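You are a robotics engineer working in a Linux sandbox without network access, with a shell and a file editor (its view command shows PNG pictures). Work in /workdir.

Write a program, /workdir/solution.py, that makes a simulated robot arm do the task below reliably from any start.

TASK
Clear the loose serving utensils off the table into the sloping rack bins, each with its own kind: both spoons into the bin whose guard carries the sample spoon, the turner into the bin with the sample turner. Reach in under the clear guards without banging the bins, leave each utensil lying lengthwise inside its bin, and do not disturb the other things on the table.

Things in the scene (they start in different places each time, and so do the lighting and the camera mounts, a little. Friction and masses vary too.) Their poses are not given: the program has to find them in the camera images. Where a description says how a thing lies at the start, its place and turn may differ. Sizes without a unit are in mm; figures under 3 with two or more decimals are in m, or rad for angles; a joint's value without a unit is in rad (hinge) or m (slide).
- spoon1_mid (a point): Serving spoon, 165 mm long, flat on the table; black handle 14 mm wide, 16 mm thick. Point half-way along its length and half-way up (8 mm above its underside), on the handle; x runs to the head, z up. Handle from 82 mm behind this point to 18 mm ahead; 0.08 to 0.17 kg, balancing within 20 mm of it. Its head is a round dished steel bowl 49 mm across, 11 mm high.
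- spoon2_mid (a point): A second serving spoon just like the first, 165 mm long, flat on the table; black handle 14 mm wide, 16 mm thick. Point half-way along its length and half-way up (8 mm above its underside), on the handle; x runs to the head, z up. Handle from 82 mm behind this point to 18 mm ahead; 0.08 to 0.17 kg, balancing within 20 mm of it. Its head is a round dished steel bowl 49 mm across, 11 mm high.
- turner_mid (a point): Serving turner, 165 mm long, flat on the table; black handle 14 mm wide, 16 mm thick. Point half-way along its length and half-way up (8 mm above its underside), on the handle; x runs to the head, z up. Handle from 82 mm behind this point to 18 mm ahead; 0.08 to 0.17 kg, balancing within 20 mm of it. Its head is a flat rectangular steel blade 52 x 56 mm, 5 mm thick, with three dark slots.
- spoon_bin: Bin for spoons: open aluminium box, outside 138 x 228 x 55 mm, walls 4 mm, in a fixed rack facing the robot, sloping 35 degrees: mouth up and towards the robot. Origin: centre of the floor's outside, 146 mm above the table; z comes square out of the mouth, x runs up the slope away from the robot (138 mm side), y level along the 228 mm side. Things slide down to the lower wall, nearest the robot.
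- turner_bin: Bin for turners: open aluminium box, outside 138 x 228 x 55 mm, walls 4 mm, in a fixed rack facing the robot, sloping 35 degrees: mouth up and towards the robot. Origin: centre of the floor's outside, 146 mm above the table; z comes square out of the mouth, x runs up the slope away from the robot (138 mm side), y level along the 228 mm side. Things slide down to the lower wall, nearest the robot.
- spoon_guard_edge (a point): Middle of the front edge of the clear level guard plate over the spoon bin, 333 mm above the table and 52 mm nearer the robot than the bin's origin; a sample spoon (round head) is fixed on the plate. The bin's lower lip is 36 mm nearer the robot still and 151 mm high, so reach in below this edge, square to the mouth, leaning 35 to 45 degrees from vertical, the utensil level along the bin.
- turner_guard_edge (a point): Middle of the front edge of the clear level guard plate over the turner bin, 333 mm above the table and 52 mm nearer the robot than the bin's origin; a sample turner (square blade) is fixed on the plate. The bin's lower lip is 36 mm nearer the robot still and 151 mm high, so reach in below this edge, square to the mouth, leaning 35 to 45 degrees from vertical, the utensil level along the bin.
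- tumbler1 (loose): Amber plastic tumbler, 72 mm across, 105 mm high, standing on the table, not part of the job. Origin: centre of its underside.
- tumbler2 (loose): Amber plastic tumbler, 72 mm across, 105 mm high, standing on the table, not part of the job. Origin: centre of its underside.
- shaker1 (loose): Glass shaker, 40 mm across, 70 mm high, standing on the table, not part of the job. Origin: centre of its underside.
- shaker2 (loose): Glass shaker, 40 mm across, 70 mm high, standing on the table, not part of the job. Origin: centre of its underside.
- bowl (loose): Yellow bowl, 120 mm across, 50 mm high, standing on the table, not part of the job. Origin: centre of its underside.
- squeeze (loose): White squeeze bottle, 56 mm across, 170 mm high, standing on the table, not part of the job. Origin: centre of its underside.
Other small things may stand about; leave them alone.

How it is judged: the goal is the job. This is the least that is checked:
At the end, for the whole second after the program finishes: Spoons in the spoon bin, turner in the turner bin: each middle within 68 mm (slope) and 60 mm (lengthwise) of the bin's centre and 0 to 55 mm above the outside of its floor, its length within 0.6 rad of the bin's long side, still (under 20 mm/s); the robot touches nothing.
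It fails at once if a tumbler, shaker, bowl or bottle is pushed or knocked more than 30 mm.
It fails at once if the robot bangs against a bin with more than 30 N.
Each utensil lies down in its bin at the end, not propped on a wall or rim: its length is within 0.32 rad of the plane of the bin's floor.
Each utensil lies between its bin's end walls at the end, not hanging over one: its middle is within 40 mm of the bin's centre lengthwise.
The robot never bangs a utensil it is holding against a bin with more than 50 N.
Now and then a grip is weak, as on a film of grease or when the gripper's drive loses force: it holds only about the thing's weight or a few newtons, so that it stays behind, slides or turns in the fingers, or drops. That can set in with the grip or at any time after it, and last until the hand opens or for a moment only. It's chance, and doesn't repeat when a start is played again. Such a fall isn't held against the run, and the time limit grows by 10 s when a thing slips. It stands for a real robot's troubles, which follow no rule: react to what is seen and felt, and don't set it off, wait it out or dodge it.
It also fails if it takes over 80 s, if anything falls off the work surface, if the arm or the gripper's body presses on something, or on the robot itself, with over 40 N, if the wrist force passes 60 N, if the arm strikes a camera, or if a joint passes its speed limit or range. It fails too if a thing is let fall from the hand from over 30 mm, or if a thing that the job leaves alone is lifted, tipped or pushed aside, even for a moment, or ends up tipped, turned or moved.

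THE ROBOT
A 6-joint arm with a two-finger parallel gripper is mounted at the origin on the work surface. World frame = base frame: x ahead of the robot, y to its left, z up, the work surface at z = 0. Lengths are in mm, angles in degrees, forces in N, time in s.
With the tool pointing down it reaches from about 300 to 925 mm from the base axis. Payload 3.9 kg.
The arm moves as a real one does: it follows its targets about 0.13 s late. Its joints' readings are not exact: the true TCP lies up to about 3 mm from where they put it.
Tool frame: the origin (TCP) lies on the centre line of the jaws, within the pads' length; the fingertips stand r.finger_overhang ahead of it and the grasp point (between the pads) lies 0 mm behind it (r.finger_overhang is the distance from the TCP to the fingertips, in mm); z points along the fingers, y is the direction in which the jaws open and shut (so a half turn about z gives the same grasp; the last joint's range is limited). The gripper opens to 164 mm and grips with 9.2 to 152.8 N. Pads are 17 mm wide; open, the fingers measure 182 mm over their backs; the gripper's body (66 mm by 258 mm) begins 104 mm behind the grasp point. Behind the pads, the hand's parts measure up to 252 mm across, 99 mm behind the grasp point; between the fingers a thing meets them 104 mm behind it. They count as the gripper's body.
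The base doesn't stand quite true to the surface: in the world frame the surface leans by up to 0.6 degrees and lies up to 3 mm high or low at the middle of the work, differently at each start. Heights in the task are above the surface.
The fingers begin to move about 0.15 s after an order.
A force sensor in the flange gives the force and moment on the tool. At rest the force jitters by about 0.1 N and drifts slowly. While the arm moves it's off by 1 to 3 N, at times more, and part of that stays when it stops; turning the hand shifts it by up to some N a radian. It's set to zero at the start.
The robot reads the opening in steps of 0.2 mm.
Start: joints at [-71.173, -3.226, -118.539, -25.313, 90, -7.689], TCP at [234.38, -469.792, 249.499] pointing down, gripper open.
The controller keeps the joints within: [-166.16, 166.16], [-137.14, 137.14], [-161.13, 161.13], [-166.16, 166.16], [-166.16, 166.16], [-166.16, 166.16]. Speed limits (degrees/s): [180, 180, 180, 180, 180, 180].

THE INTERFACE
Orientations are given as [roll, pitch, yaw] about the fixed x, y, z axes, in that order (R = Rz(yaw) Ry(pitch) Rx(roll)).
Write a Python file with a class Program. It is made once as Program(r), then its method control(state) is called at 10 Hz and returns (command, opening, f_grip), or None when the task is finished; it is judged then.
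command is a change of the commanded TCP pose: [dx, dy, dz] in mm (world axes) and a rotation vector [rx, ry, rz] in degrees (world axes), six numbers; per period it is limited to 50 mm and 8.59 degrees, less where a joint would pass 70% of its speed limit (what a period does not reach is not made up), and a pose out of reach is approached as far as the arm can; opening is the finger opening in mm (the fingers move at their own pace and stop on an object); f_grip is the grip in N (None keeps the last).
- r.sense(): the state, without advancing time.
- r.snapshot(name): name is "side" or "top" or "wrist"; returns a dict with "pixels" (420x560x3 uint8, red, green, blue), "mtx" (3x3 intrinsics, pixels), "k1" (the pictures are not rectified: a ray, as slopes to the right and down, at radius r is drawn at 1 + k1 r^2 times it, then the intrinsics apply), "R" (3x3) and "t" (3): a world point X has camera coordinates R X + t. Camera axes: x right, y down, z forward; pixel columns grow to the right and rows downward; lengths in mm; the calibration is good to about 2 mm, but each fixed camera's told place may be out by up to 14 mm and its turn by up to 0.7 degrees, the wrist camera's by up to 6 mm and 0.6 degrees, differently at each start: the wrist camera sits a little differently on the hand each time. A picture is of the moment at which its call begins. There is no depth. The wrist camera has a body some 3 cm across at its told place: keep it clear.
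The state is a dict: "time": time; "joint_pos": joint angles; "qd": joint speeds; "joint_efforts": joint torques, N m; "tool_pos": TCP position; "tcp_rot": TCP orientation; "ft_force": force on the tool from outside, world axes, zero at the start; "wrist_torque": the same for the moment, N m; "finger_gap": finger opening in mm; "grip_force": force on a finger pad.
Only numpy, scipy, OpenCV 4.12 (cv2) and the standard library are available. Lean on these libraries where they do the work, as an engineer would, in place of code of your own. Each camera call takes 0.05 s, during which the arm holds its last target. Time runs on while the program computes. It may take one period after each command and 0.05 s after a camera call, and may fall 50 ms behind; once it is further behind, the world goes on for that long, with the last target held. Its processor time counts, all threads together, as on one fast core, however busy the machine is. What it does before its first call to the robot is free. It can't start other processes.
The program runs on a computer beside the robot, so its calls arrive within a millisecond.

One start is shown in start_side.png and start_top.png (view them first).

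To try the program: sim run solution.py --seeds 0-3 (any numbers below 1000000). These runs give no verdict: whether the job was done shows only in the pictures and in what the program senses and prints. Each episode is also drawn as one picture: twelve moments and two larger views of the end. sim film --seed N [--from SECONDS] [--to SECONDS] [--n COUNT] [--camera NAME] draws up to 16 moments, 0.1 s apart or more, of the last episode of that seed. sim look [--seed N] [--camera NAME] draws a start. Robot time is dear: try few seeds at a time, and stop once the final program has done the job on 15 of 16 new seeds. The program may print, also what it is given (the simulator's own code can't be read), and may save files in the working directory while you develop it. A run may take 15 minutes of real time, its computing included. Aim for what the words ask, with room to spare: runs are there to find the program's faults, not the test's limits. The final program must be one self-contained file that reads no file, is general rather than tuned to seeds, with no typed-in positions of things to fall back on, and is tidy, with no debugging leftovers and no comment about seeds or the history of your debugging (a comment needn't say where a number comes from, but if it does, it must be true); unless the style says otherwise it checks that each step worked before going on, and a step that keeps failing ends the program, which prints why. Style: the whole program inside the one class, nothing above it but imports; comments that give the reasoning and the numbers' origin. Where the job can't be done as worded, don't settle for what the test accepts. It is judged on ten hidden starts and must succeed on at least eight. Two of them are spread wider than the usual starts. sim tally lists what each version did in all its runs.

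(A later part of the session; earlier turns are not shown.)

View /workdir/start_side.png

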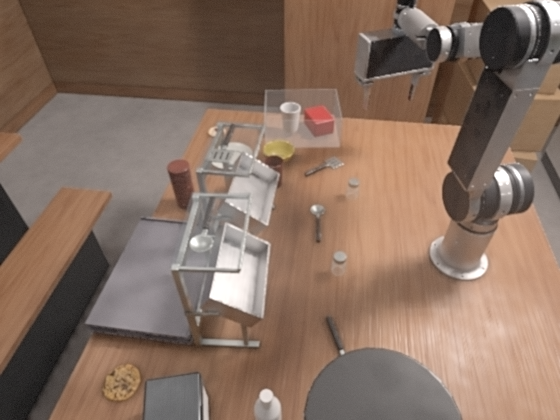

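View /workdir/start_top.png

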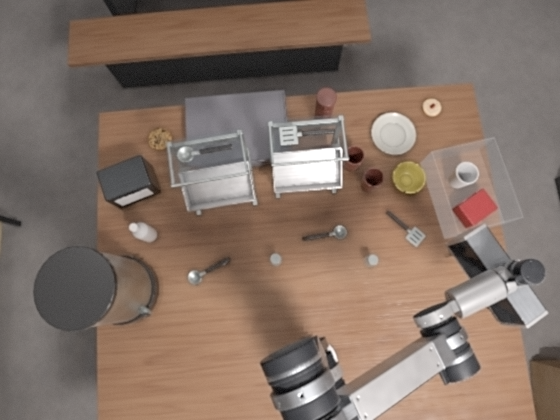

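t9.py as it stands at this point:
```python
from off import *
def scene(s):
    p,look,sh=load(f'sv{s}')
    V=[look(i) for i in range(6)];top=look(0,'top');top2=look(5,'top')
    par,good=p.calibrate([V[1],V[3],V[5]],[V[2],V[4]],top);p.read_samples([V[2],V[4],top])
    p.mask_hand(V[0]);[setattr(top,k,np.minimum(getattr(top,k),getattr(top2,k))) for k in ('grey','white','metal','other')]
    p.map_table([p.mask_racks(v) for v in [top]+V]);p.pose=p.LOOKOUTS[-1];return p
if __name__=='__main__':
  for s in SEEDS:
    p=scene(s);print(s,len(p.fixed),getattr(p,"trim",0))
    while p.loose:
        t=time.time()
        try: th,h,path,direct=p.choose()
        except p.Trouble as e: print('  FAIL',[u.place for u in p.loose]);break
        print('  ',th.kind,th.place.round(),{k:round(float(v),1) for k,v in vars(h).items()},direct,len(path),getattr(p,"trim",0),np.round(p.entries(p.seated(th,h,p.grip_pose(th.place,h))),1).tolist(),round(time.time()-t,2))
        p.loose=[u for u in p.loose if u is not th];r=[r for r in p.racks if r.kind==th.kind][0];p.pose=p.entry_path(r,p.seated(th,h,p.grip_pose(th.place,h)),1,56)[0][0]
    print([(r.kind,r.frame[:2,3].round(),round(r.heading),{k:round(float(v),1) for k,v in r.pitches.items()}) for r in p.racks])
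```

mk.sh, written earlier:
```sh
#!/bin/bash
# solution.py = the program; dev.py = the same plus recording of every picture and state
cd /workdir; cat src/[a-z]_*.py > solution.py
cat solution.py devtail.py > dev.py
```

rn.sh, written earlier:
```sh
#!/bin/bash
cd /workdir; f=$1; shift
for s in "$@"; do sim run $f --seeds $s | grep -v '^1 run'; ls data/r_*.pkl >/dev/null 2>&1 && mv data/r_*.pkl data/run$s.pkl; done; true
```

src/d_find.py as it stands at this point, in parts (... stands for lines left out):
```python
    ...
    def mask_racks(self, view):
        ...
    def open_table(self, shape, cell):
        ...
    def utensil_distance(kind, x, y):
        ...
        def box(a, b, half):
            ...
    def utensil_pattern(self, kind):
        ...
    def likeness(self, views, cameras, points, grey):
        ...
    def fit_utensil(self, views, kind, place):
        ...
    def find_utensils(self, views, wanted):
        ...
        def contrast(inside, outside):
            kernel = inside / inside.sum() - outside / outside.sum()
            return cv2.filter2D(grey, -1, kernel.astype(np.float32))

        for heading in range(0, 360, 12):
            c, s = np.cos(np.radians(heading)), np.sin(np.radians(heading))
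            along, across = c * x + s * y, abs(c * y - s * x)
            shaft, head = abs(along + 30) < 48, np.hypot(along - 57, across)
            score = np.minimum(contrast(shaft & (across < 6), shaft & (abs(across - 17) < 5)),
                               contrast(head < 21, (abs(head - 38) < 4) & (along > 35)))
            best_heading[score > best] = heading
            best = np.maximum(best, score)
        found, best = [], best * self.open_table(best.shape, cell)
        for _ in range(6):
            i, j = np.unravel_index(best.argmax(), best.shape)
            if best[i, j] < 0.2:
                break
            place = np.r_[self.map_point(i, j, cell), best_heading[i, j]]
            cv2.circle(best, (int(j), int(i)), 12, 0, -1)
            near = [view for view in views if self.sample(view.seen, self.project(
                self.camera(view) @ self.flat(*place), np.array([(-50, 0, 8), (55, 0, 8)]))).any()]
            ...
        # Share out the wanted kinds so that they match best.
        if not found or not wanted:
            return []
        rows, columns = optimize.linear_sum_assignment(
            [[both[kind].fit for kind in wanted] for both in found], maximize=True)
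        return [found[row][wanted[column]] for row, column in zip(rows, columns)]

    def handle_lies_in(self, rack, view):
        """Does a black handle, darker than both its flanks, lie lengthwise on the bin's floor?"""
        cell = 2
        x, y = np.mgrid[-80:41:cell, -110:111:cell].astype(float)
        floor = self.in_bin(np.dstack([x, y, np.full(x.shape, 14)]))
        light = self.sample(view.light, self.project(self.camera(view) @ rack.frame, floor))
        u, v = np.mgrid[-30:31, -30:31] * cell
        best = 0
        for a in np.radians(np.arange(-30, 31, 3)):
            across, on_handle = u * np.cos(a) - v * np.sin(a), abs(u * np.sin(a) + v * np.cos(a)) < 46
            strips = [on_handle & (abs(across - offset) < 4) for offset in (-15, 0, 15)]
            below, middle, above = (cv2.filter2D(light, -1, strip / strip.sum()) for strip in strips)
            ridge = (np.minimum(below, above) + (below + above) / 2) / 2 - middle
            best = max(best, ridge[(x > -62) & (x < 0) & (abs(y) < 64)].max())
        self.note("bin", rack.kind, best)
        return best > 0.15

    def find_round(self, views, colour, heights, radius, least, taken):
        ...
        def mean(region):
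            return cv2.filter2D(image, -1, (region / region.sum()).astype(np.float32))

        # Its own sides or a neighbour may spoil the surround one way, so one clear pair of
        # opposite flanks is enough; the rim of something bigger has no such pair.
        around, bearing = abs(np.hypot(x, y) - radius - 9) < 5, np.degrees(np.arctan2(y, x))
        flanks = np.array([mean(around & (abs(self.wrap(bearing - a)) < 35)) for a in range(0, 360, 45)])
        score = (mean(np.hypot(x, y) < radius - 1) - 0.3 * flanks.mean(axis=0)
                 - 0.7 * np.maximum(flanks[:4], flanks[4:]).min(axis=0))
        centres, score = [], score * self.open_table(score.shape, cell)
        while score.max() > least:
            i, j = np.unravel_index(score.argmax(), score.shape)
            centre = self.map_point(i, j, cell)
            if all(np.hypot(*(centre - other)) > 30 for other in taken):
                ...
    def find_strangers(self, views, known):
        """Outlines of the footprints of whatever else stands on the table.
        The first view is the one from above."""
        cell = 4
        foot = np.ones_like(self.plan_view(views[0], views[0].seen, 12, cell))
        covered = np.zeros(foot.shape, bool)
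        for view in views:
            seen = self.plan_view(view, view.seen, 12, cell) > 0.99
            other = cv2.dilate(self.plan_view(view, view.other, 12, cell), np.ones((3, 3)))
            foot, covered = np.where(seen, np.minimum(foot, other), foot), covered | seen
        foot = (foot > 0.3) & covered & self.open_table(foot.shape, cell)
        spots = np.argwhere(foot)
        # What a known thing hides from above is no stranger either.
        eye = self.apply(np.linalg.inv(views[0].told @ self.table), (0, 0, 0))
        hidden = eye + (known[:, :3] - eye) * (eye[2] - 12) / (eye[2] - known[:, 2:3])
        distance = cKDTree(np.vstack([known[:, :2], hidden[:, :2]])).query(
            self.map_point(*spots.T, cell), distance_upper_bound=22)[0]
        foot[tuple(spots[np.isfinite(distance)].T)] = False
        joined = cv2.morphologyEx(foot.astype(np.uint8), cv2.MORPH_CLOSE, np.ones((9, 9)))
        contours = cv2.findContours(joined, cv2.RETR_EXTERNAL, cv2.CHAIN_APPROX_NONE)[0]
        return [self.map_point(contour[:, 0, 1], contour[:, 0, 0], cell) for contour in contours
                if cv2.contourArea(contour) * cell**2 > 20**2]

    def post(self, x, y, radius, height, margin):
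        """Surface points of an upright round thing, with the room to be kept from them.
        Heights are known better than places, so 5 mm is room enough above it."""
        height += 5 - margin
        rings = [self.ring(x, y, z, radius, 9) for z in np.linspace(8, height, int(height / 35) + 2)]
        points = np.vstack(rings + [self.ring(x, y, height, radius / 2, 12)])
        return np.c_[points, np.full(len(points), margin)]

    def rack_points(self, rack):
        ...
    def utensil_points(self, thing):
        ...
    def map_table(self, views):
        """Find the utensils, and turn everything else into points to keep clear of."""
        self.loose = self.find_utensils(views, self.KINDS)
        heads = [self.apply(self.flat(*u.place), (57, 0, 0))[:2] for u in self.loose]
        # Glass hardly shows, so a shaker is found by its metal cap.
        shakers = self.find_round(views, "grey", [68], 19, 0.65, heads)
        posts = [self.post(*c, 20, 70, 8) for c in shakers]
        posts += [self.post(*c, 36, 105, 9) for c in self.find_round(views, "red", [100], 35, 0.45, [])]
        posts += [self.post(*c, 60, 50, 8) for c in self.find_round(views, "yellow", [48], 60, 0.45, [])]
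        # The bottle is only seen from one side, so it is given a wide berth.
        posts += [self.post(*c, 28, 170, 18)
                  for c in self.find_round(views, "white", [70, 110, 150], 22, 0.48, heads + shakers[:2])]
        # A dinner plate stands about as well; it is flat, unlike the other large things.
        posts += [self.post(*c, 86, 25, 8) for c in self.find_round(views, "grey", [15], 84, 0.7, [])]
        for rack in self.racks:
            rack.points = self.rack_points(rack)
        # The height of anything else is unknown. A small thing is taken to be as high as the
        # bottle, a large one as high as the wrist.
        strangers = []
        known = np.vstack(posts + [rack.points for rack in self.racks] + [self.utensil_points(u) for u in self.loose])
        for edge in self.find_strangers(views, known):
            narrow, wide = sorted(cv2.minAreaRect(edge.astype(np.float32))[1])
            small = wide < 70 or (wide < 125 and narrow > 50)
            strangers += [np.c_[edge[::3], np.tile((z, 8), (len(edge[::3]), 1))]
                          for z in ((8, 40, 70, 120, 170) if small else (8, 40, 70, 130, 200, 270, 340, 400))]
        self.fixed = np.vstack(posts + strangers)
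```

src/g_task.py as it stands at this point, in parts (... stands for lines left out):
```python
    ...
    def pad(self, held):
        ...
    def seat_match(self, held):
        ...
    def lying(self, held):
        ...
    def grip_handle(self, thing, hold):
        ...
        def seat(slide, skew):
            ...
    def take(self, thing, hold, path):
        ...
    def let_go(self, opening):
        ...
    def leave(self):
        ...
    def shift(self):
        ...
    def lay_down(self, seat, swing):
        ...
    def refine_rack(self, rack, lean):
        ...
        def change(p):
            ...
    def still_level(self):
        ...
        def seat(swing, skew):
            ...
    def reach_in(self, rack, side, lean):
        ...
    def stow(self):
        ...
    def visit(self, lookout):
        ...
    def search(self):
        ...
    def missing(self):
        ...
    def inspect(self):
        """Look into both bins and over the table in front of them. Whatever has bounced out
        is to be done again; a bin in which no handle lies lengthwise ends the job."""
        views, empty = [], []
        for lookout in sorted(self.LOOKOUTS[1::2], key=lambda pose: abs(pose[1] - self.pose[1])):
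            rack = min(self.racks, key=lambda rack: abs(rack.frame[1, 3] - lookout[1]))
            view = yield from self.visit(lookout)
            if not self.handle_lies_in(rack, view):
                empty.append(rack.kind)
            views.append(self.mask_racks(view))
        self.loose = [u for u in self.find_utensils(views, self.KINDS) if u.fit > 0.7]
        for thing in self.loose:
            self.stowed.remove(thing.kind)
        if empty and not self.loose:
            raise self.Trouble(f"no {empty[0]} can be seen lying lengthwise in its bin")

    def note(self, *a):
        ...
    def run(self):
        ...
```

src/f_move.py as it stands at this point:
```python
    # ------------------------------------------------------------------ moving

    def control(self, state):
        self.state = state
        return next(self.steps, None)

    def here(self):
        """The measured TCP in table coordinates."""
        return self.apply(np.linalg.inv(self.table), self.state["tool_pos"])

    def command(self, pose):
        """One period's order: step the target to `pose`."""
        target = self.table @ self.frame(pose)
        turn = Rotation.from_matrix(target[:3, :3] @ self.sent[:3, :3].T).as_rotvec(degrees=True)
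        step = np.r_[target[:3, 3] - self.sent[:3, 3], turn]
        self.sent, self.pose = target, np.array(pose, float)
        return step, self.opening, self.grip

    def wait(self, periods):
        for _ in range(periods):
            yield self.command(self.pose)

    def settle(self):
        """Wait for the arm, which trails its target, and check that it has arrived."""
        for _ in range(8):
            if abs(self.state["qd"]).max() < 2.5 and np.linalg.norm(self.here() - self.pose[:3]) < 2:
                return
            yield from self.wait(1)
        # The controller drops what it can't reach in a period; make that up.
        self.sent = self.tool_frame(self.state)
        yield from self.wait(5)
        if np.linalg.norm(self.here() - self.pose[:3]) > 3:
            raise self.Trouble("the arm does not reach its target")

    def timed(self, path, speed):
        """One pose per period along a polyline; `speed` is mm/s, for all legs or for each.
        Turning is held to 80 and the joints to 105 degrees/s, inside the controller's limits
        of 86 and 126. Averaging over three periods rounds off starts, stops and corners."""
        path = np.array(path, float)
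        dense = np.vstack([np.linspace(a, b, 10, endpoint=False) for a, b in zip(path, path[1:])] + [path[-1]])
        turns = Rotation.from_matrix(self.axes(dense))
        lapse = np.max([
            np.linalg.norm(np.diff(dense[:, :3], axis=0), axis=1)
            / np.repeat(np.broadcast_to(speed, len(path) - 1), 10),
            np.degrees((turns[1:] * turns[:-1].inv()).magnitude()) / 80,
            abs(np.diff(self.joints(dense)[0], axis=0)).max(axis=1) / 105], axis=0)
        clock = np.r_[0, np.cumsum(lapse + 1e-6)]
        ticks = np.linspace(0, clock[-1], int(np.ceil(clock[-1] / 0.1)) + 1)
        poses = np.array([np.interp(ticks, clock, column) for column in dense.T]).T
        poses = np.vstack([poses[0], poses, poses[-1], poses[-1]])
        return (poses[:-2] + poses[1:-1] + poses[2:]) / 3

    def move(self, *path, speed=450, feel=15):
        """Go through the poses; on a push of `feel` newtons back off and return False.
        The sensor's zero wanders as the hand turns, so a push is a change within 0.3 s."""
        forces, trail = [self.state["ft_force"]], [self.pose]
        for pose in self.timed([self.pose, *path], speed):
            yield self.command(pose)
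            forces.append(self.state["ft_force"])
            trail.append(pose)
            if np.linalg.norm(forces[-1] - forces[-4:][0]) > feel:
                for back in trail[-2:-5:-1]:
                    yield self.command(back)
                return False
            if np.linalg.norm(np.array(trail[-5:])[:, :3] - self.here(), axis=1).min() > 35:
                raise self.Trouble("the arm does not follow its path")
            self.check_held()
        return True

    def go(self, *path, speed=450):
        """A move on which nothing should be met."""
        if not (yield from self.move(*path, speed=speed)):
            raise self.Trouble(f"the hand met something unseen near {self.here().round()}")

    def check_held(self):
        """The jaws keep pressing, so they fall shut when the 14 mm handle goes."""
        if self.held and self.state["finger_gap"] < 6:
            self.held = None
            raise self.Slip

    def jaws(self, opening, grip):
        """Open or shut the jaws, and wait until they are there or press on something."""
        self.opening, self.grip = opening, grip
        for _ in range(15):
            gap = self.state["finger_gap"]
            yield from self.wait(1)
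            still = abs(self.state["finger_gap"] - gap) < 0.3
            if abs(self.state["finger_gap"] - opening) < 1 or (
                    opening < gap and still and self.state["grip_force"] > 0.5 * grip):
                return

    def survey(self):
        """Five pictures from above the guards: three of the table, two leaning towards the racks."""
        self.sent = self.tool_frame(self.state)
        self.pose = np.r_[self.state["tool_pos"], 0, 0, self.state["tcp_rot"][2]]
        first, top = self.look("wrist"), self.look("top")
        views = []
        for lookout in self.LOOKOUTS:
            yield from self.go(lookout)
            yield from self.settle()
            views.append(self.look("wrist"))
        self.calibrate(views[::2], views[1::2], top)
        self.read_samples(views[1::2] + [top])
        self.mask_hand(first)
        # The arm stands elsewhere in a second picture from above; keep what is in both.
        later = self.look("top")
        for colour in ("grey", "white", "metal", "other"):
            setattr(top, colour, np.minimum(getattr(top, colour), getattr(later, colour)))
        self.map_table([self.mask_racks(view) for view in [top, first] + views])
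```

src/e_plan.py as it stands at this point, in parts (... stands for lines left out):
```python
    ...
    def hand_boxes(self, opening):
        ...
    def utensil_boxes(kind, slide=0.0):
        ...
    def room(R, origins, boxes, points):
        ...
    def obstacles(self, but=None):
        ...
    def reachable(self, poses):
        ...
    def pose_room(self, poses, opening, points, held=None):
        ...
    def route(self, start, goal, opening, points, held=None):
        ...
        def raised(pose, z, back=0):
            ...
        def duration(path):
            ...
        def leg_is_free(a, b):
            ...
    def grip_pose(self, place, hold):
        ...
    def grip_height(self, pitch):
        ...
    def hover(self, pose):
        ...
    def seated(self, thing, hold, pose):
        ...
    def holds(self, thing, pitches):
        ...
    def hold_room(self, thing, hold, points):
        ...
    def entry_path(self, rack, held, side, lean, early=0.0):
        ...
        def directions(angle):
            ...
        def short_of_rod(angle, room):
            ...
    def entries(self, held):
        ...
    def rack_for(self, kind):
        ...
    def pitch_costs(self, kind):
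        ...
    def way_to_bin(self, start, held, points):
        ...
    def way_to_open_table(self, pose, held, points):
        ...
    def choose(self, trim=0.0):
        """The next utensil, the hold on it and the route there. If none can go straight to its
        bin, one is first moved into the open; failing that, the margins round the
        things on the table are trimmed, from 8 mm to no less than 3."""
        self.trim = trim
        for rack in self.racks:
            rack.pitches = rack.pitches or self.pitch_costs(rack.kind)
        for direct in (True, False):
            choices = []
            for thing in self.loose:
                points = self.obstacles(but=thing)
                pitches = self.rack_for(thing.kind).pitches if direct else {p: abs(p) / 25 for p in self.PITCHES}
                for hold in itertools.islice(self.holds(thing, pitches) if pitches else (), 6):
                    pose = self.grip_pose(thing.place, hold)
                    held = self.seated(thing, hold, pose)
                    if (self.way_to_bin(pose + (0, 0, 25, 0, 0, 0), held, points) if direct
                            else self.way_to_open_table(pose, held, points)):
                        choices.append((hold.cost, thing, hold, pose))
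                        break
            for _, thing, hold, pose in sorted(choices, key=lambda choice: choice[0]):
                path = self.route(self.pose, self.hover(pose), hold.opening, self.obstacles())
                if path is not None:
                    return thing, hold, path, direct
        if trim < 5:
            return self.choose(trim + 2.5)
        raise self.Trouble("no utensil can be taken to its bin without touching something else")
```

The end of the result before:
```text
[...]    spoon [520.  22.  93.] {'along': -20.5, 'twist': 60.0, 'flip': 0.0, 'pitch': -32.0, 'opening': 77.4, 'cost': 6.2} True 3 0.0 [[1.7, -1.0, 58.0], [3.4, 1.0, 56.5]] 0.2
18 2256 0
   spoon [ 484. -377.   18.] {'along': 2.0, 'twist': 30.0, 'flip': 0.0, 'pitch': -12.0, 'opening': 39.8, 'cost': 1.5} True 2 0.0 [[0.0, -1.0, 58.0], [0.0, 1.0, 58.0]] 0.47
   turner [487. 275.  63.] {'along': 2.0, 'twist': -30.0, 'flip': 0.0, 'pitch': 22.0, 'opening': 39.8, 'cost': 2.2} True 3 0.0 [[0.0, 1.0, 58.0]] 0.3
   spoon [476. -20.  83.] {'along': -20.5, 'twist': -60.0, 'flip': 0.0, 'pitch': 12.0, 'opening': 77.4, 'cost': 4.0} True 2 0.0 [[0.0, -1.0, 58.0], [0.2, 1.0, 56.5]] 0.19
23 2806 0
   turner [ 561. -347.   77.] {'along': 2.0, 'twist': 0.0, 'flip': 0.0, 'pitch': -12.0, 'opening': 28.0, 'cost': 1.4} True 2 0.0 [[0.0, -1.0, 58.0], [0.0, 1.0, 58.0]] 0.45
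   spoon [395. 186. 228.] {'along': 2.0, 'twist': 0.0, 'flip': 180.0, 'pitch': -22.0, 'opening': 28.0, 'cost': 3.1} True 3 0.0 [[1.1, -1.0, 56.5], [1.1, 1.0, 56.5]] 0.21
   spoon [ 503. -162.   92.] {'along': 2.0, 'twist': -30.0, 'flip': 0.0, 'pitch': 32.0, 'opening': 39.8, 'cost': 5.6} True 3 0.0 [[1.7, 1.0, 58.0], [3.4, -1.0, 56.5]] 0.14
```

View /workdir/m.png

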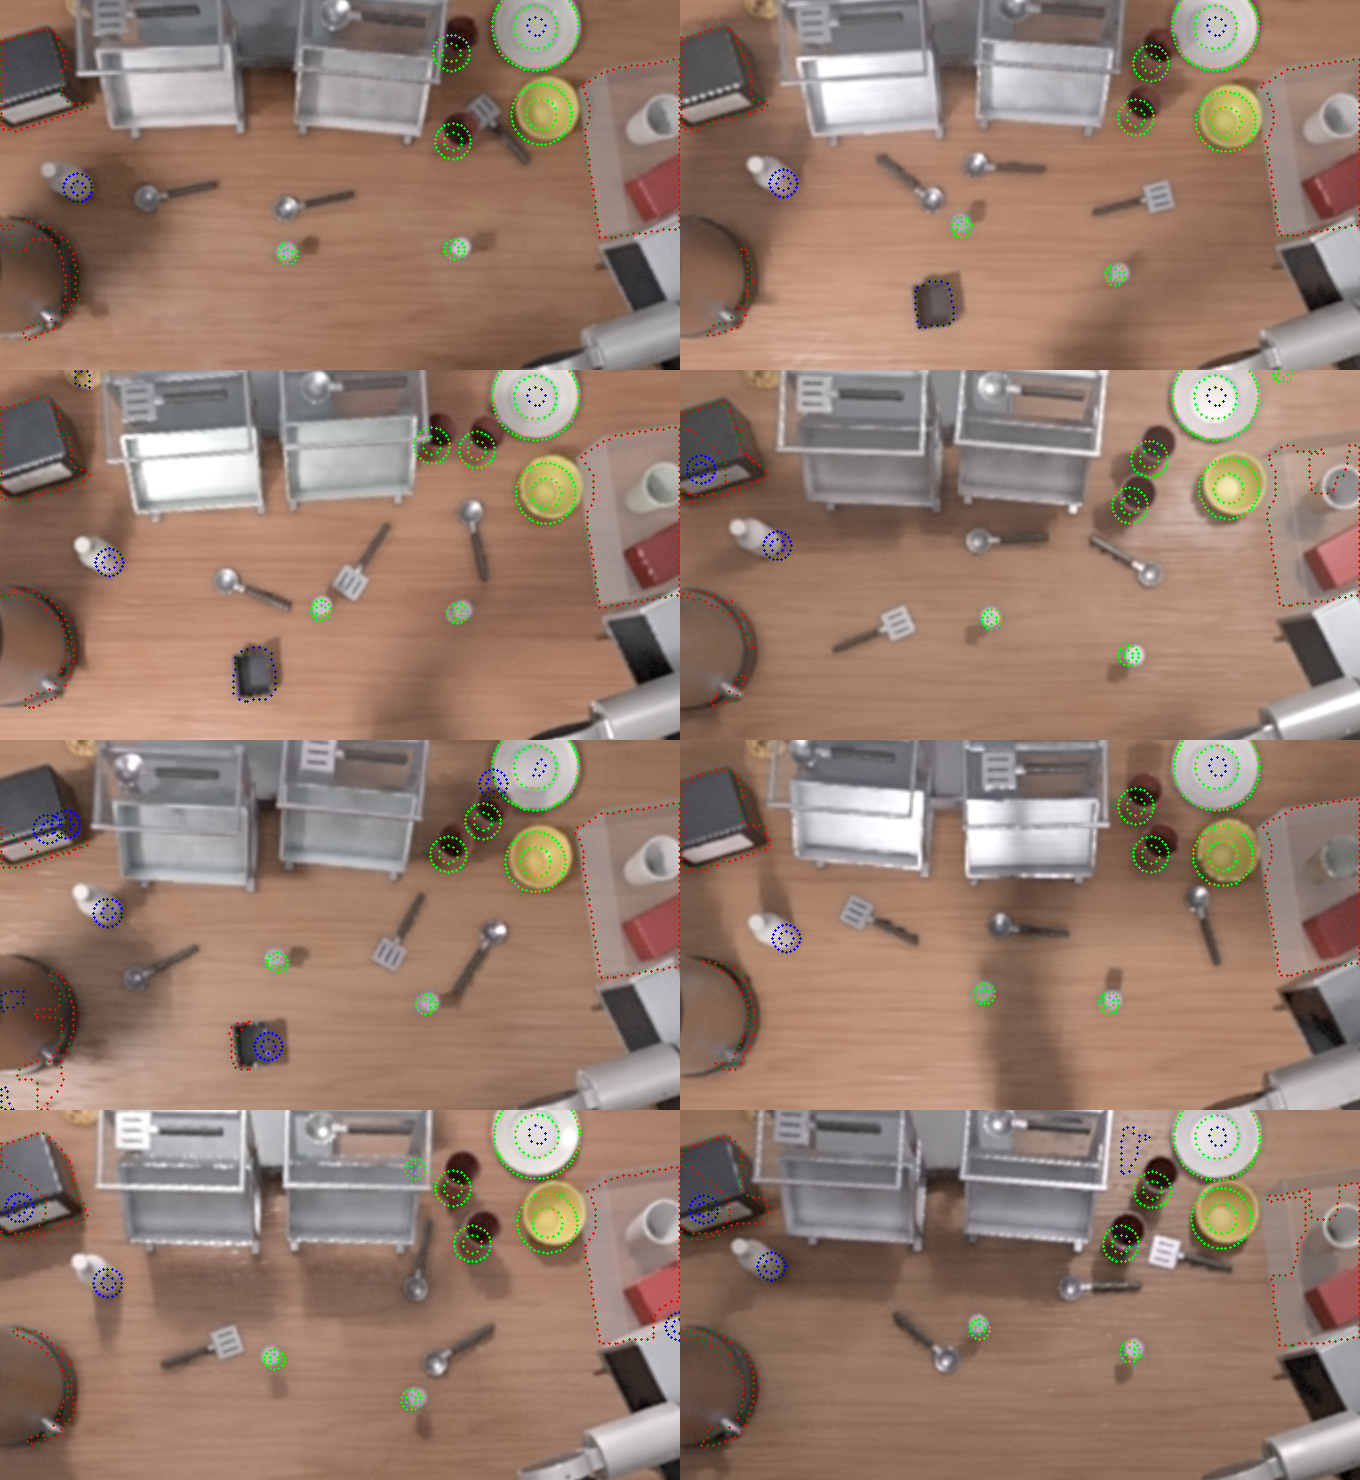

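```bash
cd /workdir/src; python3 - <<'E'
s=open('d_find.py').read()
s=s.replace('''            narrow, wide = sorted(cv2.minAreaRect(edge.astype(np.float32))[1])
            small = wide < 70 or (wide < 125 and narrow > 50)
''','''            small = max(cv2.minAreaRect(edge.astype(np.float32))[1]) < 120
''').replace("(foot > 0.3)","(foot > 0.2)")
s=s.replace('''            centre = self.map_point(i, j, cell)
''','''            rows, columns = np.nonzero(score > 0.9 * score[i, j])
            peak = np.hypot(rows - i, columns - j) < 4
            centre = self.map_point(rows[peak].mean(), columns[peak].mean(), cell)
''')
a=s.index("    def handle_lies_in");b=s.index("        u, v = np.mgrid[-30:31")
s=s[:a]+'''    def handle_lies_in(self, rack, before, after):
        """Has a dark bar the size of a handle appeared lengthwise on the bin's floor?"""
        cell = 2
        x, y = np.mgrid[-80:41:cell, -110:111:cell].astype(float)
        floor = self.apply(rack.frame, self.in_bin(np.dstack([x, y, np.full(x.shape, 14)])))
        old, new = (self.sample(view.light, self.project(self.camera(view), floor)) for view in (before, after))
        light = new - old
'''+s[b:]
s=s.replace('[(-50, 0, 8), (55, 0, 8)]','[(-50, 0, 8), (55, 0, 8)]').replace("rings + [self.ring(x, y, height, radius / 2, 12)]","rings + [self.ring(x, y, height, r, 14) for r in np.arange(radius - 14, 2, -20)]")
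open('d_find.py','w').write(s)
s=open('g_task.py').read()
s=s.replace('''        for lookout in sorted(self.LOOKOUTS[1::2], key=lambda pose: abs(pose[1] - self.pose[1])):
            rack = min(self.racks, key=lambda rack: abs(rack.frame[1, 3] - lookout[1]))
''','''        stations = zip(self.LOOKOUTS[1::2], self.racks, self.empty_bins)
        for lookout, rack, before in sorted(stations, key=lambda station: abs(station[0][1] - self.pose[1])):
''').replace("handle_lies_in(rack, view)","handle_lies_in(rack, before, view)")
open('g_task.py','w').write(s)
s=open('f_move.py').read()
s=s.replace("        self.mask_hand(first)\n","        self.empty_bins = views[1::2]\n        self.mask_hand(first)\n")
open('f_move.py','w').write(s)
s=open('e_plan.py').read()
s=s.replace("trim + 2.5","trim + 1.7").replace("if trim < 5:","if trim < 4:")
open('e_plan.py','w').write(s)
E
cd ..; cat > syn.py <<'E'
from t9 import *
import sys
from multiprocessing import Pool
from scipy.spatial import cKDTree
p0=scene(1);F=p0.fixed;static=F[(F[:,1]>530)|(F[:,1]<-470)&(F[:,3]==8)&(F[:,2]!=47)|(F[:,0]<300)&(F[:,1]<250)&(F[:,1]>80)]
def make(seed):
    g=np.random.default_rng(seed);U=g.uniform;p=Program(R());p.trim=0;kinds=g.permutation(['spoon','turner'])
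    for k,(y0,y1) in zip(kinds,((-50,5),(262,320))):
        h=U(-8,8);p.racks.append(N(kind=str(k),frame=p.flat(U(612,680),U(y0,y1),h),heading=h,pitches=None));p.racks[-1].points=p.rack_points(p.racks[-1])
    hard=[r.points for r in p.racks]+[static];posts=[]
    def add(f,d):
        for _ in range(500):
            x=f()
            if cKDTree(np.vstack(hard+posts)[:,:2]).query(x[:,:2])[0].min()>d: return x
    for f in (lambda:p.post(U(600,650),U(-425,-385),60,50,8),lambda:p.post(U(570,640),U(-280,-190),36,105,9),lambda:p.post(U(670,760),U(-290,-190),36,105,9),lambda:p.post(U(450,550),U(450,520),28,170,18),lambda:p.post(U(340,430),U(30,140),20,70,8),lambda:p.post(U(275,385),U(-240,-140),20,70,8)):
        x=add(f,10)
        if x is not None: posts.append(x)
    p.fixed=np.vstack(posts+[static]);p.loose=[]
    for k in p.KINDS:
        while True:
            y=U(-410,400);u=N(kind=k,place=np.array([U(330,600 if y<-150 else 535),y,U(0,360)]));x=p.utensil_points(u)
            if cKDTree(np.vstack(hard+posts)[:,:2]).query(x[:,:2])[0].min()>10: break
        hard.append(x);p.loose.append(u)
    p.pose=p.LOOKOUTS[-1];return p
def one(seed):
    p=make(seed);o=[];t=time.time()
    for _ in range(7):
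        if not p.loose: break
        try: th,h,path,direct=p.choose()
        except p.Trouble: return seed,'FAIL',[(u.kind,u.place.round().tolist()) for u in p.loose],[(r.kind,r.frame[:2,3].round().tolist(),round(r.heading),list(r.pitches)) for r in p.racks]
        pose=p.grip_pose(th.place,h);held=p.seated(th,h,pose);p.loose=[u for u in p.loose if u is not th]
        if direct:
            side,lean,path=p.way_to_bin(pose+(0,0,25,0,0,0),held,p.obstacles());p.pose=path[-1];o.append((round(p.trim),int(h.pitch),lean,round(p.entry_path(p.rack_for(th.kind),held,side,lean)[1],1)))
        else:
            w=p.way_to_open_table(pose,held,p.obstacles());p.pose=w[1];p.loose.append(N(kind=th.kind,place=p.lying(held)));p.pose=p.hover(p.pose);o.append('shift')
    return seed,'ok' if not p.loose else 'LOOP',o,round(time.time()-t,1)
if __name__=='__main__':
    with Pool(4) as P: res=P.map(one,range(int(sys.argv[1])))
    for r in res:
        if r[1]!='ok': print(r)
    ok=[r for r in res if r[1]=='ok'];print(len(ok),'shift',sum('shift' in r[2] for r in ok),'time',np.percentile([r[3] for r in ok],[50,90,100]))
    A=np.array([x for r in ok for x in r[2] if x!='shift']);print('trim',(A[:,0]>0).mean(),'pitch',np.unique(abs(A[:,1]),return_counts=True),'room',np.percentile(A[:,3],[1,5,20,50]))
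E
OMP_NUM_THREADS=1 OPENBLAS_NUM_THREADS=1 python3 syn.py 200
```

```text
(0, 'LOOP', [(0, 32, 55, np.float64(4.4)), (0, 12, 58, np.float64(10.2)), 'shift', 'shift', 'shift', 'shift', 'shift'], 2.3)
(10, 'FAIL', [('spoon', [384.0, 76.0, 54.0])], [('turner', [668.0, -42.0], -5, [0, -12, 12, -22, 22, -32, 32]), ('spoon', [621.0, 302.0], 0, [0, -12, 12, -22, 22])])
(12, 'FAIL', [('spoon', [463.0, 349.0, 314.0])], [('turner', [625.0, -40.0], 7, [-12, 12, -22, 22, -32, 32]), ('spoon', [628.0, 301.0], -2, [0, -12, 12, -22, 22])])
(23, 'LOOP', [(0, -12, 58, np.float64(10.2)), (0, 22, 58, np.float64(10.2)), 'shift', 'shift', 'shift', 'shift', 'shift'], 2.8)
(47, 'FAIL', [('spoon', [480.0, 174.0, 251.0])], [('turner', [644.0, -44.0], 4, [-12, 12, -22, 22, -32, 32]), ('spoon', [634.0, 274.0], 7, [0, -12, 12, -22, 22, -32, 32])])
(49, 'FAIL', [('spoon', [508.0, 59.0, 245.0])], [('turner', [639.0, -16.0], 1, [-12, 12, -22, 22, -32, 32]), ('spoon', [613.0, 307.0], 2, [0, -12, 12, -22, 22])])
(67, 'FAIL', [('turner', [330.0, -34.0, 73.0])], [('turner', [647.0, -34.0], -6, [-12, 12, -22, 22, -32, 32]), ('spoon', [641.0, 280.0], 2, [0, -12, 12, -22, 22, -32, 32])])
(77, 'FAIL', [('turner', [549.0, -243.0, 97.0])], [('spoon', [629.0, -32.0], 1, [-12, 12, -22, 22, -32, 32]), ('turner', [639.0, 308.0], -3, [0, -12, 12, -22, 22])])
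(84, 'FAIL', [('spoon', [522.0, 158.0, 107.0])], [('turner', [663.0, -1.0], 6, [0, -12, 12, -22, 22, -32, 32]), ('spoon', [662.0, 300.0], -4, [0, -12, 12, -22, 22])])
(127, 'FAIL', [('spoon', [477.0, 365.0, 291.0])], [('turner', [632.0, 0.0], -5, [-22, 22, -32, 32]), ('spoon', [652.0, 318.0], -3, [0, -12, 12, -22, 22])])
(146, 'FAIL', [('turner', [438.0, 79.0, 91.0])], [('spoon', [641.0, -31.0], -2, [-12, 12, -22, 22, -32, 32]), ('turner', [623.0, 269.0], 6, [0, -12, 12, -22, 22, -32, 32])])
(176, 'FAIL', [('turner', [463.0, 176.0, 90.0])], [('turner', [675.0, -2.0], -6, [0, -12, 12, -22, 22, -32, 32]), ('spoon', [636.0, 310.0], 5, [0, -12, 12, -22, 22, -32, 32])])
(177, 'LOOP', [(0, 22, 58, np.float64(10.2)), (0, -12, 56.5, np.float64(9.3)), 'shift', 'shift', 'shift', 'shift', 'shift'], 3.3)
(195, 'FAIL', [('spoon', [459.0, 384.0, 287.0])], [('turner', [665.0, -33.0], -7, [0, -12, 12, -22, 22, -32, 32]), ('spoon', [624.0, 272.0], 2, [0, -12, 12, -22, 22, -32, 32])])
186 shift 15 time [0.7 1.2 2.5]
trim 0.014336917562724014 pitch (array([ 0., 12., 22., 32.]), array([166, 145, 193,  54])) room [ 4.4  6.3  8.2 10.2]
```

```bash
cd /workdir && wc -l src/* && cat src/a_head.py src/b_geom.py src/e_plan.py
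```

```bash
cd /workdir && cat src/f_move.py src/g_task.py
```

```bash
cd /workdir && cat src/c_see.py
```

```bash
cd /workdir && cat src/d_find.py; cat syn.py off.py mk.sh rn.sh devtail.py
```

```text
   45 src/a_head.py
   77 src/b_geom.py
  274 src/c_see.py
  221 src/d_find.py
  290 src/e_plan.py
  111 src/f_move.py
  289 src/g_task.py
 1307 total
import itertools
from collections import Counter
from types import SimpleNamespace

import cv2
import numpy as np
from scipy import ndimage, optimize
from scipy.spatial import cKDTree
from scipy.spatial.transform import Rotation


class Program:
    class Trouble(Exception):
        """A step has failed for good; the message says why."""

    class Slip(Exception):
        """The utensil has left the fingers."""

    # Arm: shoulder height, upper arm, forearm, sideways offset, wrist link and
    # wrist-to-TCP length, fitted to logged joint angles and TCP poses.
    SHOULDER, UPPER, FORE, SIDE, LINK, TOOL = 273.52, 422.98, 355.59, 70.23, 222.65, 294.29

    SLOPE = np.radians(35)
    BIN_AXES = np.array([[np.cos(SLOPE), 0, -np.sin(SLOPE)], [0, 1, 0],
                         [np.sin(SLOPE), 0, np.cos(SLOPE)]])
    ROD = (-48.3, 335.0, 3.6)
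    SAMPLE = (36.0, 346.0, 8.4)
    PANEL = (31.4, -116.0)
    PAD = (0.85, 8.2, 8.2)
    KINDS = ("spoon", "spoon", "turner")
    GRIP = 60
    LOOKOUTS = np.array([(380, -290, 400, 0, 0, -30), (470, -80, 450, 0, 22, 0), (400, 50, 400, 0, 0, 0),
                         (470, 240, 450, 0, 22, 0), (380, 270, 400, 0, 0, 40)], float)
    PITCHES = (0, -12, 12, -22, 22, -32, 32)

    def __init__(self, r):
        cv2.setNumThreads(1)
        self.r = r
        self.lens = {}
        self.mount = {"wrist": np.zeros(6), "top": np.zeros(6)}
        self.table = np.eye(4)
        self.racks, self.stowed, self.held = [], [], None
        self.opening, self.grip = 164.0, 30.0
        self.steps = self.run()

    # ------------------------------------------------------------------ geometry

    @staticmethod
    def rigid(turn=(0, 0, 0), shift=(0, 0, 0)):
        """4x4 transform from a rotation vector (rad) and a shift."""
        T = np.eye(4)
        T[:3, :3] = cv2.Rodrigues(np.array(turn, float))[0]
        T[:3, 3] = shift
        return T

    @staticmethod
    def apply(T, points):
        return np.asarray(points, float) @ T[:3, :3].T + T[:3, 3]

    @classmethod
    def flat(cls, x, y, heading):
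        """Frame of a thing that stands on the table, turned by `heading` degrees."""
        return cls.rigid((0, 0, np.radians(heading)), (x, y, 0))

    @classmethod
    def in_bin(cls, points):
        """Bin coordinates to rack coordinates (level, on the table under the bin's origin)."""
        return np.asarray(points, float) @ cls.BIN_AXES.T + (0, 0, 146)

    @staticmethod
    def line(a, b, step):
        n = max(2, int(np.linalg.norm(np.subtract(b, a)) / step) + 1)
        return np.linspace(a, b, n)

    @staticmethod
    def ring(x, y, z, radius, step):
        a = np.linspace(0, 2 * np.pi, int(2 * np.pi * radius / step) + 1, endpoint=False)
        return np.c_[x + radius * np.cos(a), y + radius * np.sin(a), np.full(len(a), z)]

    @staticmethod
    def wrap(angle):
        return (angle + 180) % 360 - 180

    @staticmethod
    def axes(poses):
        """Tool axes of poses [x, y, z, roll, pitch, yaw]. With all angles 0 the hand points down.
        Pitch swings the fingers forward about the jaws' axis, roll swings them to the left about
        a level axis. A gripped utensil lies along that axis, so it stays level between poses.
        Yaw is not wrapped, so the last joint is never sent the wrong way round."""
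        angles = np.atleast_2d(poses)[:, [5, 3, 4]] * (1, 1, -1)
        return Rotation.from_euler("ZXY", angles, degrees=True).as_matrix() * (1, -1, -1)

    @classmethod
    def frame(cls, pose):
        T = np.eye(4)
        T[:3, :3], T[:3, 3] = cls.axes(pose)[0], pose[:3]
        return T

    def joints(self, poses):
        """Joint angles (degrees) on the arm's starting branch, and the places of joint 4."""
        poses = np.atleast_2d(poses)
        R = self.table[:3, :3] @ self.axes(poses)
        wrist = self.apply(self.table, poses[:, :3]) - self.TOOL * R[:, :, 2]
        reach = np.maximum(np.hypot(wrist[:, 0], wrist[:, 1]), self.SIDE + 1)
        q1 = np.arctan2(wrist[:, 1], wrist[:, 0]) - np.arcsin(self.SIDE / reach)
        ahead = np.c_[np.cos(q1), np.sin(q1), 0 * q1]
        left = np.c_[-np.sin(q1), np.cos(q1), 0 * q1]
        pitch = np.arctan2(-R[:, 2, 2], (R[:, :, 2] * ahead).sum(1))
        link = np.sin(pitch)[:, None] * ahead + np.cos(pitch)[:, None] * (0, 0, 1)
        joint4 = wrist - self.LINK * link
        out, up = (joint4 * ahead).sum(1), joint4[:, 2] - self.SHOULDER
        cos3 = (out**2 + up**2 - self.UPPER**2 - self.FORE**2) / (2 * self.UPPER * self.FORE)
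        bend = np.arccos(np.clip(cos3, -1, 1))
        q2 = np.arctan2(out, up) - np.arctan2(self.FORE * np.sin(bend),
                                              self.UPPER + self.FORE * np.cos(bend))
        q5 = np.pi / 2 + np.arcsin((R[:, :, 2] * left).sum(1))
        q6 = np.arctan2(-(R[:, :, 1] * link).sum(1), (R[:, :, 0] * link).sum(1))
        q = np.degrees(np.c_[q1, q2, -bend, pitch - q2 - bend, q5, q6])
        nominal = q[:, 0] - poses[:, 5]
        q[:, 5] = nominal + self.wrap(q[:, 5] - nominal)
        return q, joint4

    # ------------------------------------------------------------------ planning

    def hand_boxes(self, opening):
        """The hand as boxes (low corner, high corner) in the tool frame. Widths are as told;
        the body's depth and the fingers' thickness were read off the fixed cameras' pictures."""
        half = opening / 2
        boxes = [((-33, -129, -240), (33, 129, -104)),  # body
                 ((-42, -42, -380), (42, 42, -237)),  # wrist
                 ((52, -3, -244), (96, 41, -200)),  # camera, with its 6 mm of doubt
                 ((-22, -half - 45, -104), (22, half + 45, -89))]  # finger carriages
        for x, thick, back, front in ((9, 8, -20, self.r.finger_overhang), (12, 10, -50, -20), (18, 12, -89, -50)):
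            boxes += [((-x, half, back), (x, half + thick, front)), ((-x, -half - thick, back), (x, -half, front))]
        return np.array(boxes, float)

    @staticmethod
    def utensil_boxes(kind, slide=0.0):
        """A utensil as boxes in its own frame, lengthened by how far it may slide."""
        heads = [(31, 83, 28)] if kind == "turner" else [(33, 83, 14), (38, 78, 21), (45, 71, 25)]
        return np.array([((a - slide, -half, 0), (b + slide, half, 16))
                         for a, b, half in [(-83, 35, 7)] + heads], float)

    @staticmethod
    def room(R, origins, boxes, points):
        """For each placement of the boxes: the room left beyond the points' own margins (mm),
        counted up to 20."""
        reach = np.linalg.norm(abs(boxes).max(axis=(0, 1))) + 40
        points = points[(abs(points[:, :3] - origins.clip(origins.min(0), origins.max(0)).mean(0))
                         < np.ptp(origins, axis=0) + reach).all(axis=1)].astype(np.float32)
        local = (points[:, :3] - origins[:, None].astype(np.float32)) @ R.astype(np.float32)
        low, high = boxes.min(axis=(0, 1)) - 40, boxes.max(axis=(0, 1)) + 40
        near = np.ones(local.shape[:2], bool)
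        for axis in range(3):
            near &= (local[..., axis] > low[axis]) & (local[..., axis] < high[axis])
        which, point = np.nonzero(near)
        local = local[which, point, None]
        outside = np.maximum(np.maximum(boxes[:, 0] - local, local - boxes[:, 1]), 0)
        result = np.full(len(origins), 20.0)
        np.minimum.at(result, which, np.sqrt((outside**2).sum(axis=2).min(axis=1)) - points[point, 3])
        return result

    def obstacles(self, but=None):
        """Points [x, y, z, margin] on everything but one rack or utensil."""
        return np.vstack([self.fixed + (0, 0, self.trim, -self.trim)] + [rack.points for rack in self.racks if rack is not but]
                         + [self.utensil_points(u) for u in self.loose if u is not but])

    def reachable(self, poses):
        """Inside the joints' ranges with some degrees to spare, and with the housing of joint 4
        (about 105 mm across) clear of the base and of small things on the table."""
        q, joint4 = self.joints(poses)
        return ((abs(q) < (160, 130, 158, 163.5, 160, 161)).all(axis=1) & (q[:, 2] < -15)
                & (joint4[:, 2] > 125) & (np.hypot(joint4[:, 0], joint4[:, 1]) > 160))

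    def pose_room(self, poses, opening, points, held=None):
        """Room around the hand, and around the utensil in it, at each pose; -99 if out of reach."""
        poses = np.atleast_2d(poses)
        R = self.axes(poses)
        room = self.room(R, poses[:, :3], self.hand_boxes(opening), points)
        if held:
            room = np.minimum(room, self.room(R @ held.seat[:3, :3], poses[:, :3] + R @ held.seat[:3, 3],
                                              self.utensil_boxes(held.kind), points))
        return np.where(self.reachable(poses), room, -99)

    def route(self, start, goal, opening, points, held=None):
        """The quickest of a family of paths (straight, up and over, backing out first) that
        keeps 12 mm of extra room, or as much as its ends allow. None if there is none."""
        def raised(pose, z, back=0):
            return np.r_[pose[0] - back, pose[1], max(pose[2], z), pose[3:]]

        def duration(path):
            steps = np.diff(path, axis=0)
            return np.maximum(np.linalg.norm(steps[:, :3], axis=1) / 450,
                              np.linalg.norm(steps[:, 3:], axis=1) / 80).sum() + 0.05 * len(path)

        heights = (130, 200, 270, 400)
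        exits = [[]] + [[raised(start, z)] for z in heights if z > start[2]]
        exits += [[raised(start, 0, 70), raised(start, z, 70)] for z in (130, 270)]
        exits += [[raised(start, z), raised(start, z, 110)] for z in (130, 270)]
        entries = [[]] + [[raised(goal, z)] for z in heights if z > goal[2]]
        entries += [[raised(goal, z, 110), raised(goal, z)] for z in (130, 270)]
        paths = sorted((np.array([start, *a, *b, goal]) for a in exits for b in entries), key=duration)
        at_start, at_goal = self.pose_room([start, goal], opening, points, held)
        legs = {}

        def leg_is_free(a, b):
            key = (*a, *b)
            if key not in legs:
                n = int(max(np.linalg.norm((b - a)[:3]) / 22, np.linalg.norm((b - a)[3:]) / 8)) + 2
                poses = np.linspace(a, b, n)
                wanted = np.full(n, 12.0)
                for end, room in ((start, at_start), (goal, at_goal)):
                    away = np.linalg.norm(poses[:, :2] - end[:2], axis=1) + abs(poses[:, 5] - end[5])
                    wanted = np.minimum(wanted, min(room, 0) - 1 + away / 8)
                legs[key] = (self.pose_room(poses, opening, points, held) >= wanted).all()
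            return legs[key]

        if at_goal < -6:
            return None
        return next((path[1:] for path in paths if all(map(leg_is_free, path, path[1:]))), None)

    def grip_pose(self, place, hold):
        """Where the hand stands to take a utensil lying at `place`."""
        x, y, _ = self.apply(self.flat(*place), (hold.along, 0, 0))
        bearing = np.degrees(np.arctan2(y, x)) - 9
        yaw = bearing + self.wrap(place[2] + hold.twist + hold.flip - bearing)
        return np.array([x, y, self.grip_height(hold.pitch), 0, hold.pitch, yaw])

    def grip_height(self, pitch):
        """TCP height that puts the fingertips' lowest corner 2.5 mm off the table."""
        a = np.radians(abs(pitch))
        return 2.5 + self.r.finger_overhang * np.cos(a) + 8.5 * np.sin(a)

    def hover(self, pose):
        return np.r_[pose[:3] - 55 * self.axes(pose)[0, :, 2], pose[3:]]

    def seated(self, thing, hold, pose):
        """The utensil once the jaws have shut and turned it square to them."""
        place = (*self.apply(self.flat(*pose[:2], pose[5] + hold.flip), (-hold.along, 0, 0))[:2], pose[5] + hold.flip)
        return SimpleNamespace(kind=thing.kind, pitch=hold.pitch, seat=np.linalg.inv(self.frame(pose)) @ self.flat(*place))

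    def holds(self, thing, pitches):
        """Ways to take a utensil that touch nothing else, best first, with their cost in seconds.

        The hand's body is 258 mm long across the handle and low enough to hit a bin, so it often
        can't stand square. It may then stand askew by `twist`: shutting jaws swing the handle
        round (tried up to 60 degrees; it slid under 9 mm). It may also be pitched;
        `pitches` maps each allowed pitch to its cost."""
        points, options = self.obstacles(but=thing), []
        styles = [(0, 7), (0, 4)] + [(sign * twist, play) for sign in (-1, 1)
                                     for twist, play in ((15, 6), (30, 6), (45, 5), (60, 5))]
        for twist, play in styles:
            a = np.radians(abs(twist))
            opening = (14 + 17 * np.sin(a) + 2 * play) / np.cos(a)  # handle, pad and play each side
            # The leading finger has to come down behind the head, which starts at 30 mm.
            first = min(2, 25 - (opening / 2 + 8) * np.sin(a) - 10 * np.cos(a))
            group = [SimpleNamespace(along=along, twist=twist, flip=flip, pitch=pitch, opening=opening)
                     for along in (first, first - 14, first - 28, first - 42) if along > -55
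                     for flip in (0, 180) for pitch in pitches]
            poses = np.array([self.grip_pose(thing.place, hold) for hold in group])
            room = self.pose_room(poses, opening, points)
            for hold, pose, spare in zip(group, poses, room):
                # A grip far from the balance point turns easily; a flip hides the head from the camera.
                hold.cost = (abs(twist) / 40 + abs(hold.along) / 18 + pitches[hold.pitch] + hold.flip / 250
                             + abs(pose[5] - self.pose[5]) / 130 + abs(abs(pose[5]) - 90) / 130
                             + max(0, 10 - spare) / 5 + 0.8 * (play < 5))
                if spare >= 0:
                    options.append(hold)
        for hold in sorted(options, key=lambda hold: hold.cost):
            if self.hold_room(thing, hold, points) >= 0:
                yield hold

    def hold_room(self, thing, hold, points):
        """Least room while the hand comes down and while the utensil swings round."""
        pose = self.grip_pose(thing.place, hold)
        room = self.pose_room(np.linspace(pose, self.hover(pose), 4), hold.opening, points).min()
        if hold.twist:
            frames = np.array([self.flat(*pose[:2], heading) @ self.rigid(shift=(-hold.along, 0, 0))
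                               for heading in thing.place[2] + np.linspace(0, hold.twist, 9)])
            swing = self.room(frames[:, :3, :3], frames[:, :3, 3],
                              self.utensil_boxes(thing.kind, abs(hold.twist) / 6), points)
            room = min(room, swing[1:].min() - min(swing[0], 0))
        return room

    def entry_path(self, rack, held, side, lean, early=0.0):
        """Poses from in front of a bin to the release, and the least room (mm) in its mouth.

        The hand's body reaches 129 mm up from the fingers and must pass under the guard's rod,
        while the utensil's head (28 mm) and then the lower finger (20 mm when open) pass over
        the bin's lip. The more the hand leans, the wider the gap between rod and lip looks to
        it: 150 mm at 45 degrees, which is too little, and 169 mm at 58. So the path is laid
        out from the lip's inner edge, `up` across the fingers and `back` along them, for the
        middle of the handle. The hand leans over while its body is still short of the rod."""
        lip = self.in_bin((-65, 0, 55))[::2]
        pitch = np.radians(abs(held.pitch))
        # How far behind the handle the body (104 mm behind the TCP, 66 mm thick) begins.
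        face = self.grip_height(held.pitch) - 8 + 104 * np.cos(pitch) - 33 * np.sin(pitch)

        def directions(angle):
            c, s = np.cos(np.radians(angle)), np.sin(np.radians(angle))
            return np.array([[c, s], [-s, c]])

        def short_of_rod(angle, room):
            return (directions(angle) @ (self.ROD[:2] - lip))[1] + self.ROD[2] + room - face

        gap = (directions(lean) @ (self.ROD[:2] - lip))[0] - self.ROD[2] - 129
        skew = np.radians(lean) - self.SLOPE  # against the bin's walls and floor
        up = (gap + 20) / 2 - 1
        # The head's low edge ends 4 mm off the floor, which is 51 mm below the lip.
        back = 8 + (up - 28) * -np.tan(skew) - (51 - 4) / np.cos(skew) + early
        # At the neck the body draws level with the rod; the wall has fallen away a little by then.
        neck = max(short_of_rod(lean, 4), back + 12)
        head = 28 + min(neck, 0) * np.tan(skew)
        neck_up = max((gap + head) / 2 - 1, up)
        steps = [(8, -62, 125), (24, 45, max(short_of_rod(24, 25), 70)), (42, 58, max(short_of_rod(42, 20), 35)),
                 (lean, 52, max(short_of_rod(lean, 16), 14)), (lean, neck_up, neck), (lean, up, back)]
        middle = self.apply(held.seat, (0, 0, 8))
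        poses = []
        for angle, *offset in steps:
            x, z = lip + offset @ directions(angle)
            pose = np.r_[self.apply(rack.frame, (x, 0, z)), -side * angle, held.pitch, rack.heading + 90 * side]
            pose[:3] -= self.axes(pose)[0] @ middle
            poses.append(pose)
        return np.array(poses), (gap - max(head, 20)) / 2

    def entries(self, held):
        """The workable ways into the held utensil's bin, as (cost, side, lean), best first.
        Joint 4 runs out of range as the hand leans, soonest for a rack straight ahead; a hand
        that is pitched along the handle comes from the side, and can lean further."""
        rack = self.rack_for(held.kind)
        points, options = self.obstacles(but=rack), []
        for side in (-1, 1):
            for lean in (58, 56.5, 55, 53.5, 52):
                path, room = self.entry_path(rack, held, side, lean)
                if room > 4 and self.reachable(path).all():
                    if self.pose_room(np.vstack([path, (path[1:] + path[:-1]) / 2]), 22, points, held).min() >= 0:
                        options.append((max(0, 9.5 - room) * 0.9, side, lean))
                        break
        return sorted(options)

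    def rack_for(self, kind):
        return next(rack for rack in self.racks if rack.kind == kind)

    def pitch_costs(self, kind):
        """The pitches with which this kind of utensil can be brought into its bin, and their cost."""
        costs = {}
        for pitch in self.PITCHES:
            seat = np.linalg.inv(self.frame((0, 0, self.grip_height(pitch), 0, pitch, 0)))
            options = self.entries(SimpleNamespace(kind=kind, pitch=pitch, seat=seat))
            if options:
                costs[pitch] = options[0][0] + abs(pitch) / 40
        return costs

    def way_to_bin(self, start, held, points):
        """(side, lean, route to the bin's front) for the held utensil, or None."""
        for _, side, lean in sorted(self.entries(held), key=lambda e: e[0] + abs(90 * e[1] - start[5]) / 120):
            front = self.entry_path(self.rack_for(held.kind), held, side, lean)[0][0]
            path = self.route(start, front, 14, points, held)
            if path is not None:
                return side, lean, path
        return None

    def way_to_open_table(self, pose, held, points):
        """A route to the nearest spot where a utensil, taken at `pose`, can be put down and then
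        be gripped in a way that suits its bin. Returns the route and the last pose, or None."""
        shifts = np.array([(dx, dy, 1, 0, 0, turn) for turn, dx, dy in itertools.product(
            (0, -25, 25, -50, 50), (0, -25, -50, -80, -120, -170), (0, -30, 30, -70, 70, -130, 130))])
        shifts = shifts[np.argsort(np.hypot(shifts[:, 0], shifts[:, 1]) + abs(shifts[:, 5]))][1:]
        lift = np.array([0, 0, 12, 0, 0, 0])
        for goals in np.array_split(pose + shifts, 7):
            goals = goals[self.pose_room(goals, 30, points, held) >= 4]
            if not len(goals):
                continue
            again = goals.copy()
            again[:, :3] += self.axes(goals) @ held.seat[:3, 3]
            good = np.zeros(len(goals), bool)
            for pitch in self.rack_for(held.kind).pitches:
                again[:, 2], again[:, 4] = self.grip_height(pitch), pitch
                good |= self.pose_room(again, 30, points) >= 8
            for goal in goals[good][:4]:
                path = self.route(pose + lift, goal + lift, 14, points, held)
                if path is not None and self.pose_room(self.hover(goal), 30, points)[0] >= 0:
                    return np.vstack([pose + lift, path]), goal
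        return None

    def choose(self, trim=0.0):
        """The next utensil, the hold on it and the route there. If none can go straight to its
        bin, one is first moved into the open; failing that, the margins round the
        things on the table are trimmed, from 8 mm to no less than 3."""
        self.trim = trim
        for rack in self.racks:
            rack.pitches = rack.pitches or self.pitch_costs(rack.kind)
        for direct in (True, False):
            choices = []
            for thing in self.loose:
                points = self.obstacles(but=thing)
                pitches = self.rack_for(thing.kind).pitches if direct else {p: abs(p) / 25 for p in self.PITCHES}
                for hold in itertools.islice(self.holds(thing, pitches) if pitches else (), 6):
                    pose = self.grip_pose(thing.place, hold)
                    held = self.seated(thing, hold, pose)
                    if (self.way_to_bin(pose + (0, 0, 25, 0, 0, 0), held, points) if direct
                            else self.way_to_open_table(pose, held, points)):
                        choices.append((hold.cost, thing, hold, pose))
                        break
            for _, thing, hold, pose in sorted(choices, key=lambda choice: choice[0]):
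                path = self.route(self.pose, self.hover(pose), hold.opening, self.obstacles())
                if path is not None:
                    return thing, hold, path, direct
        if trim < 4:
            return self.choose(trim + 1.7)
        raise self.Trouble("no utensil can be taken to its bin without touching something else")
```

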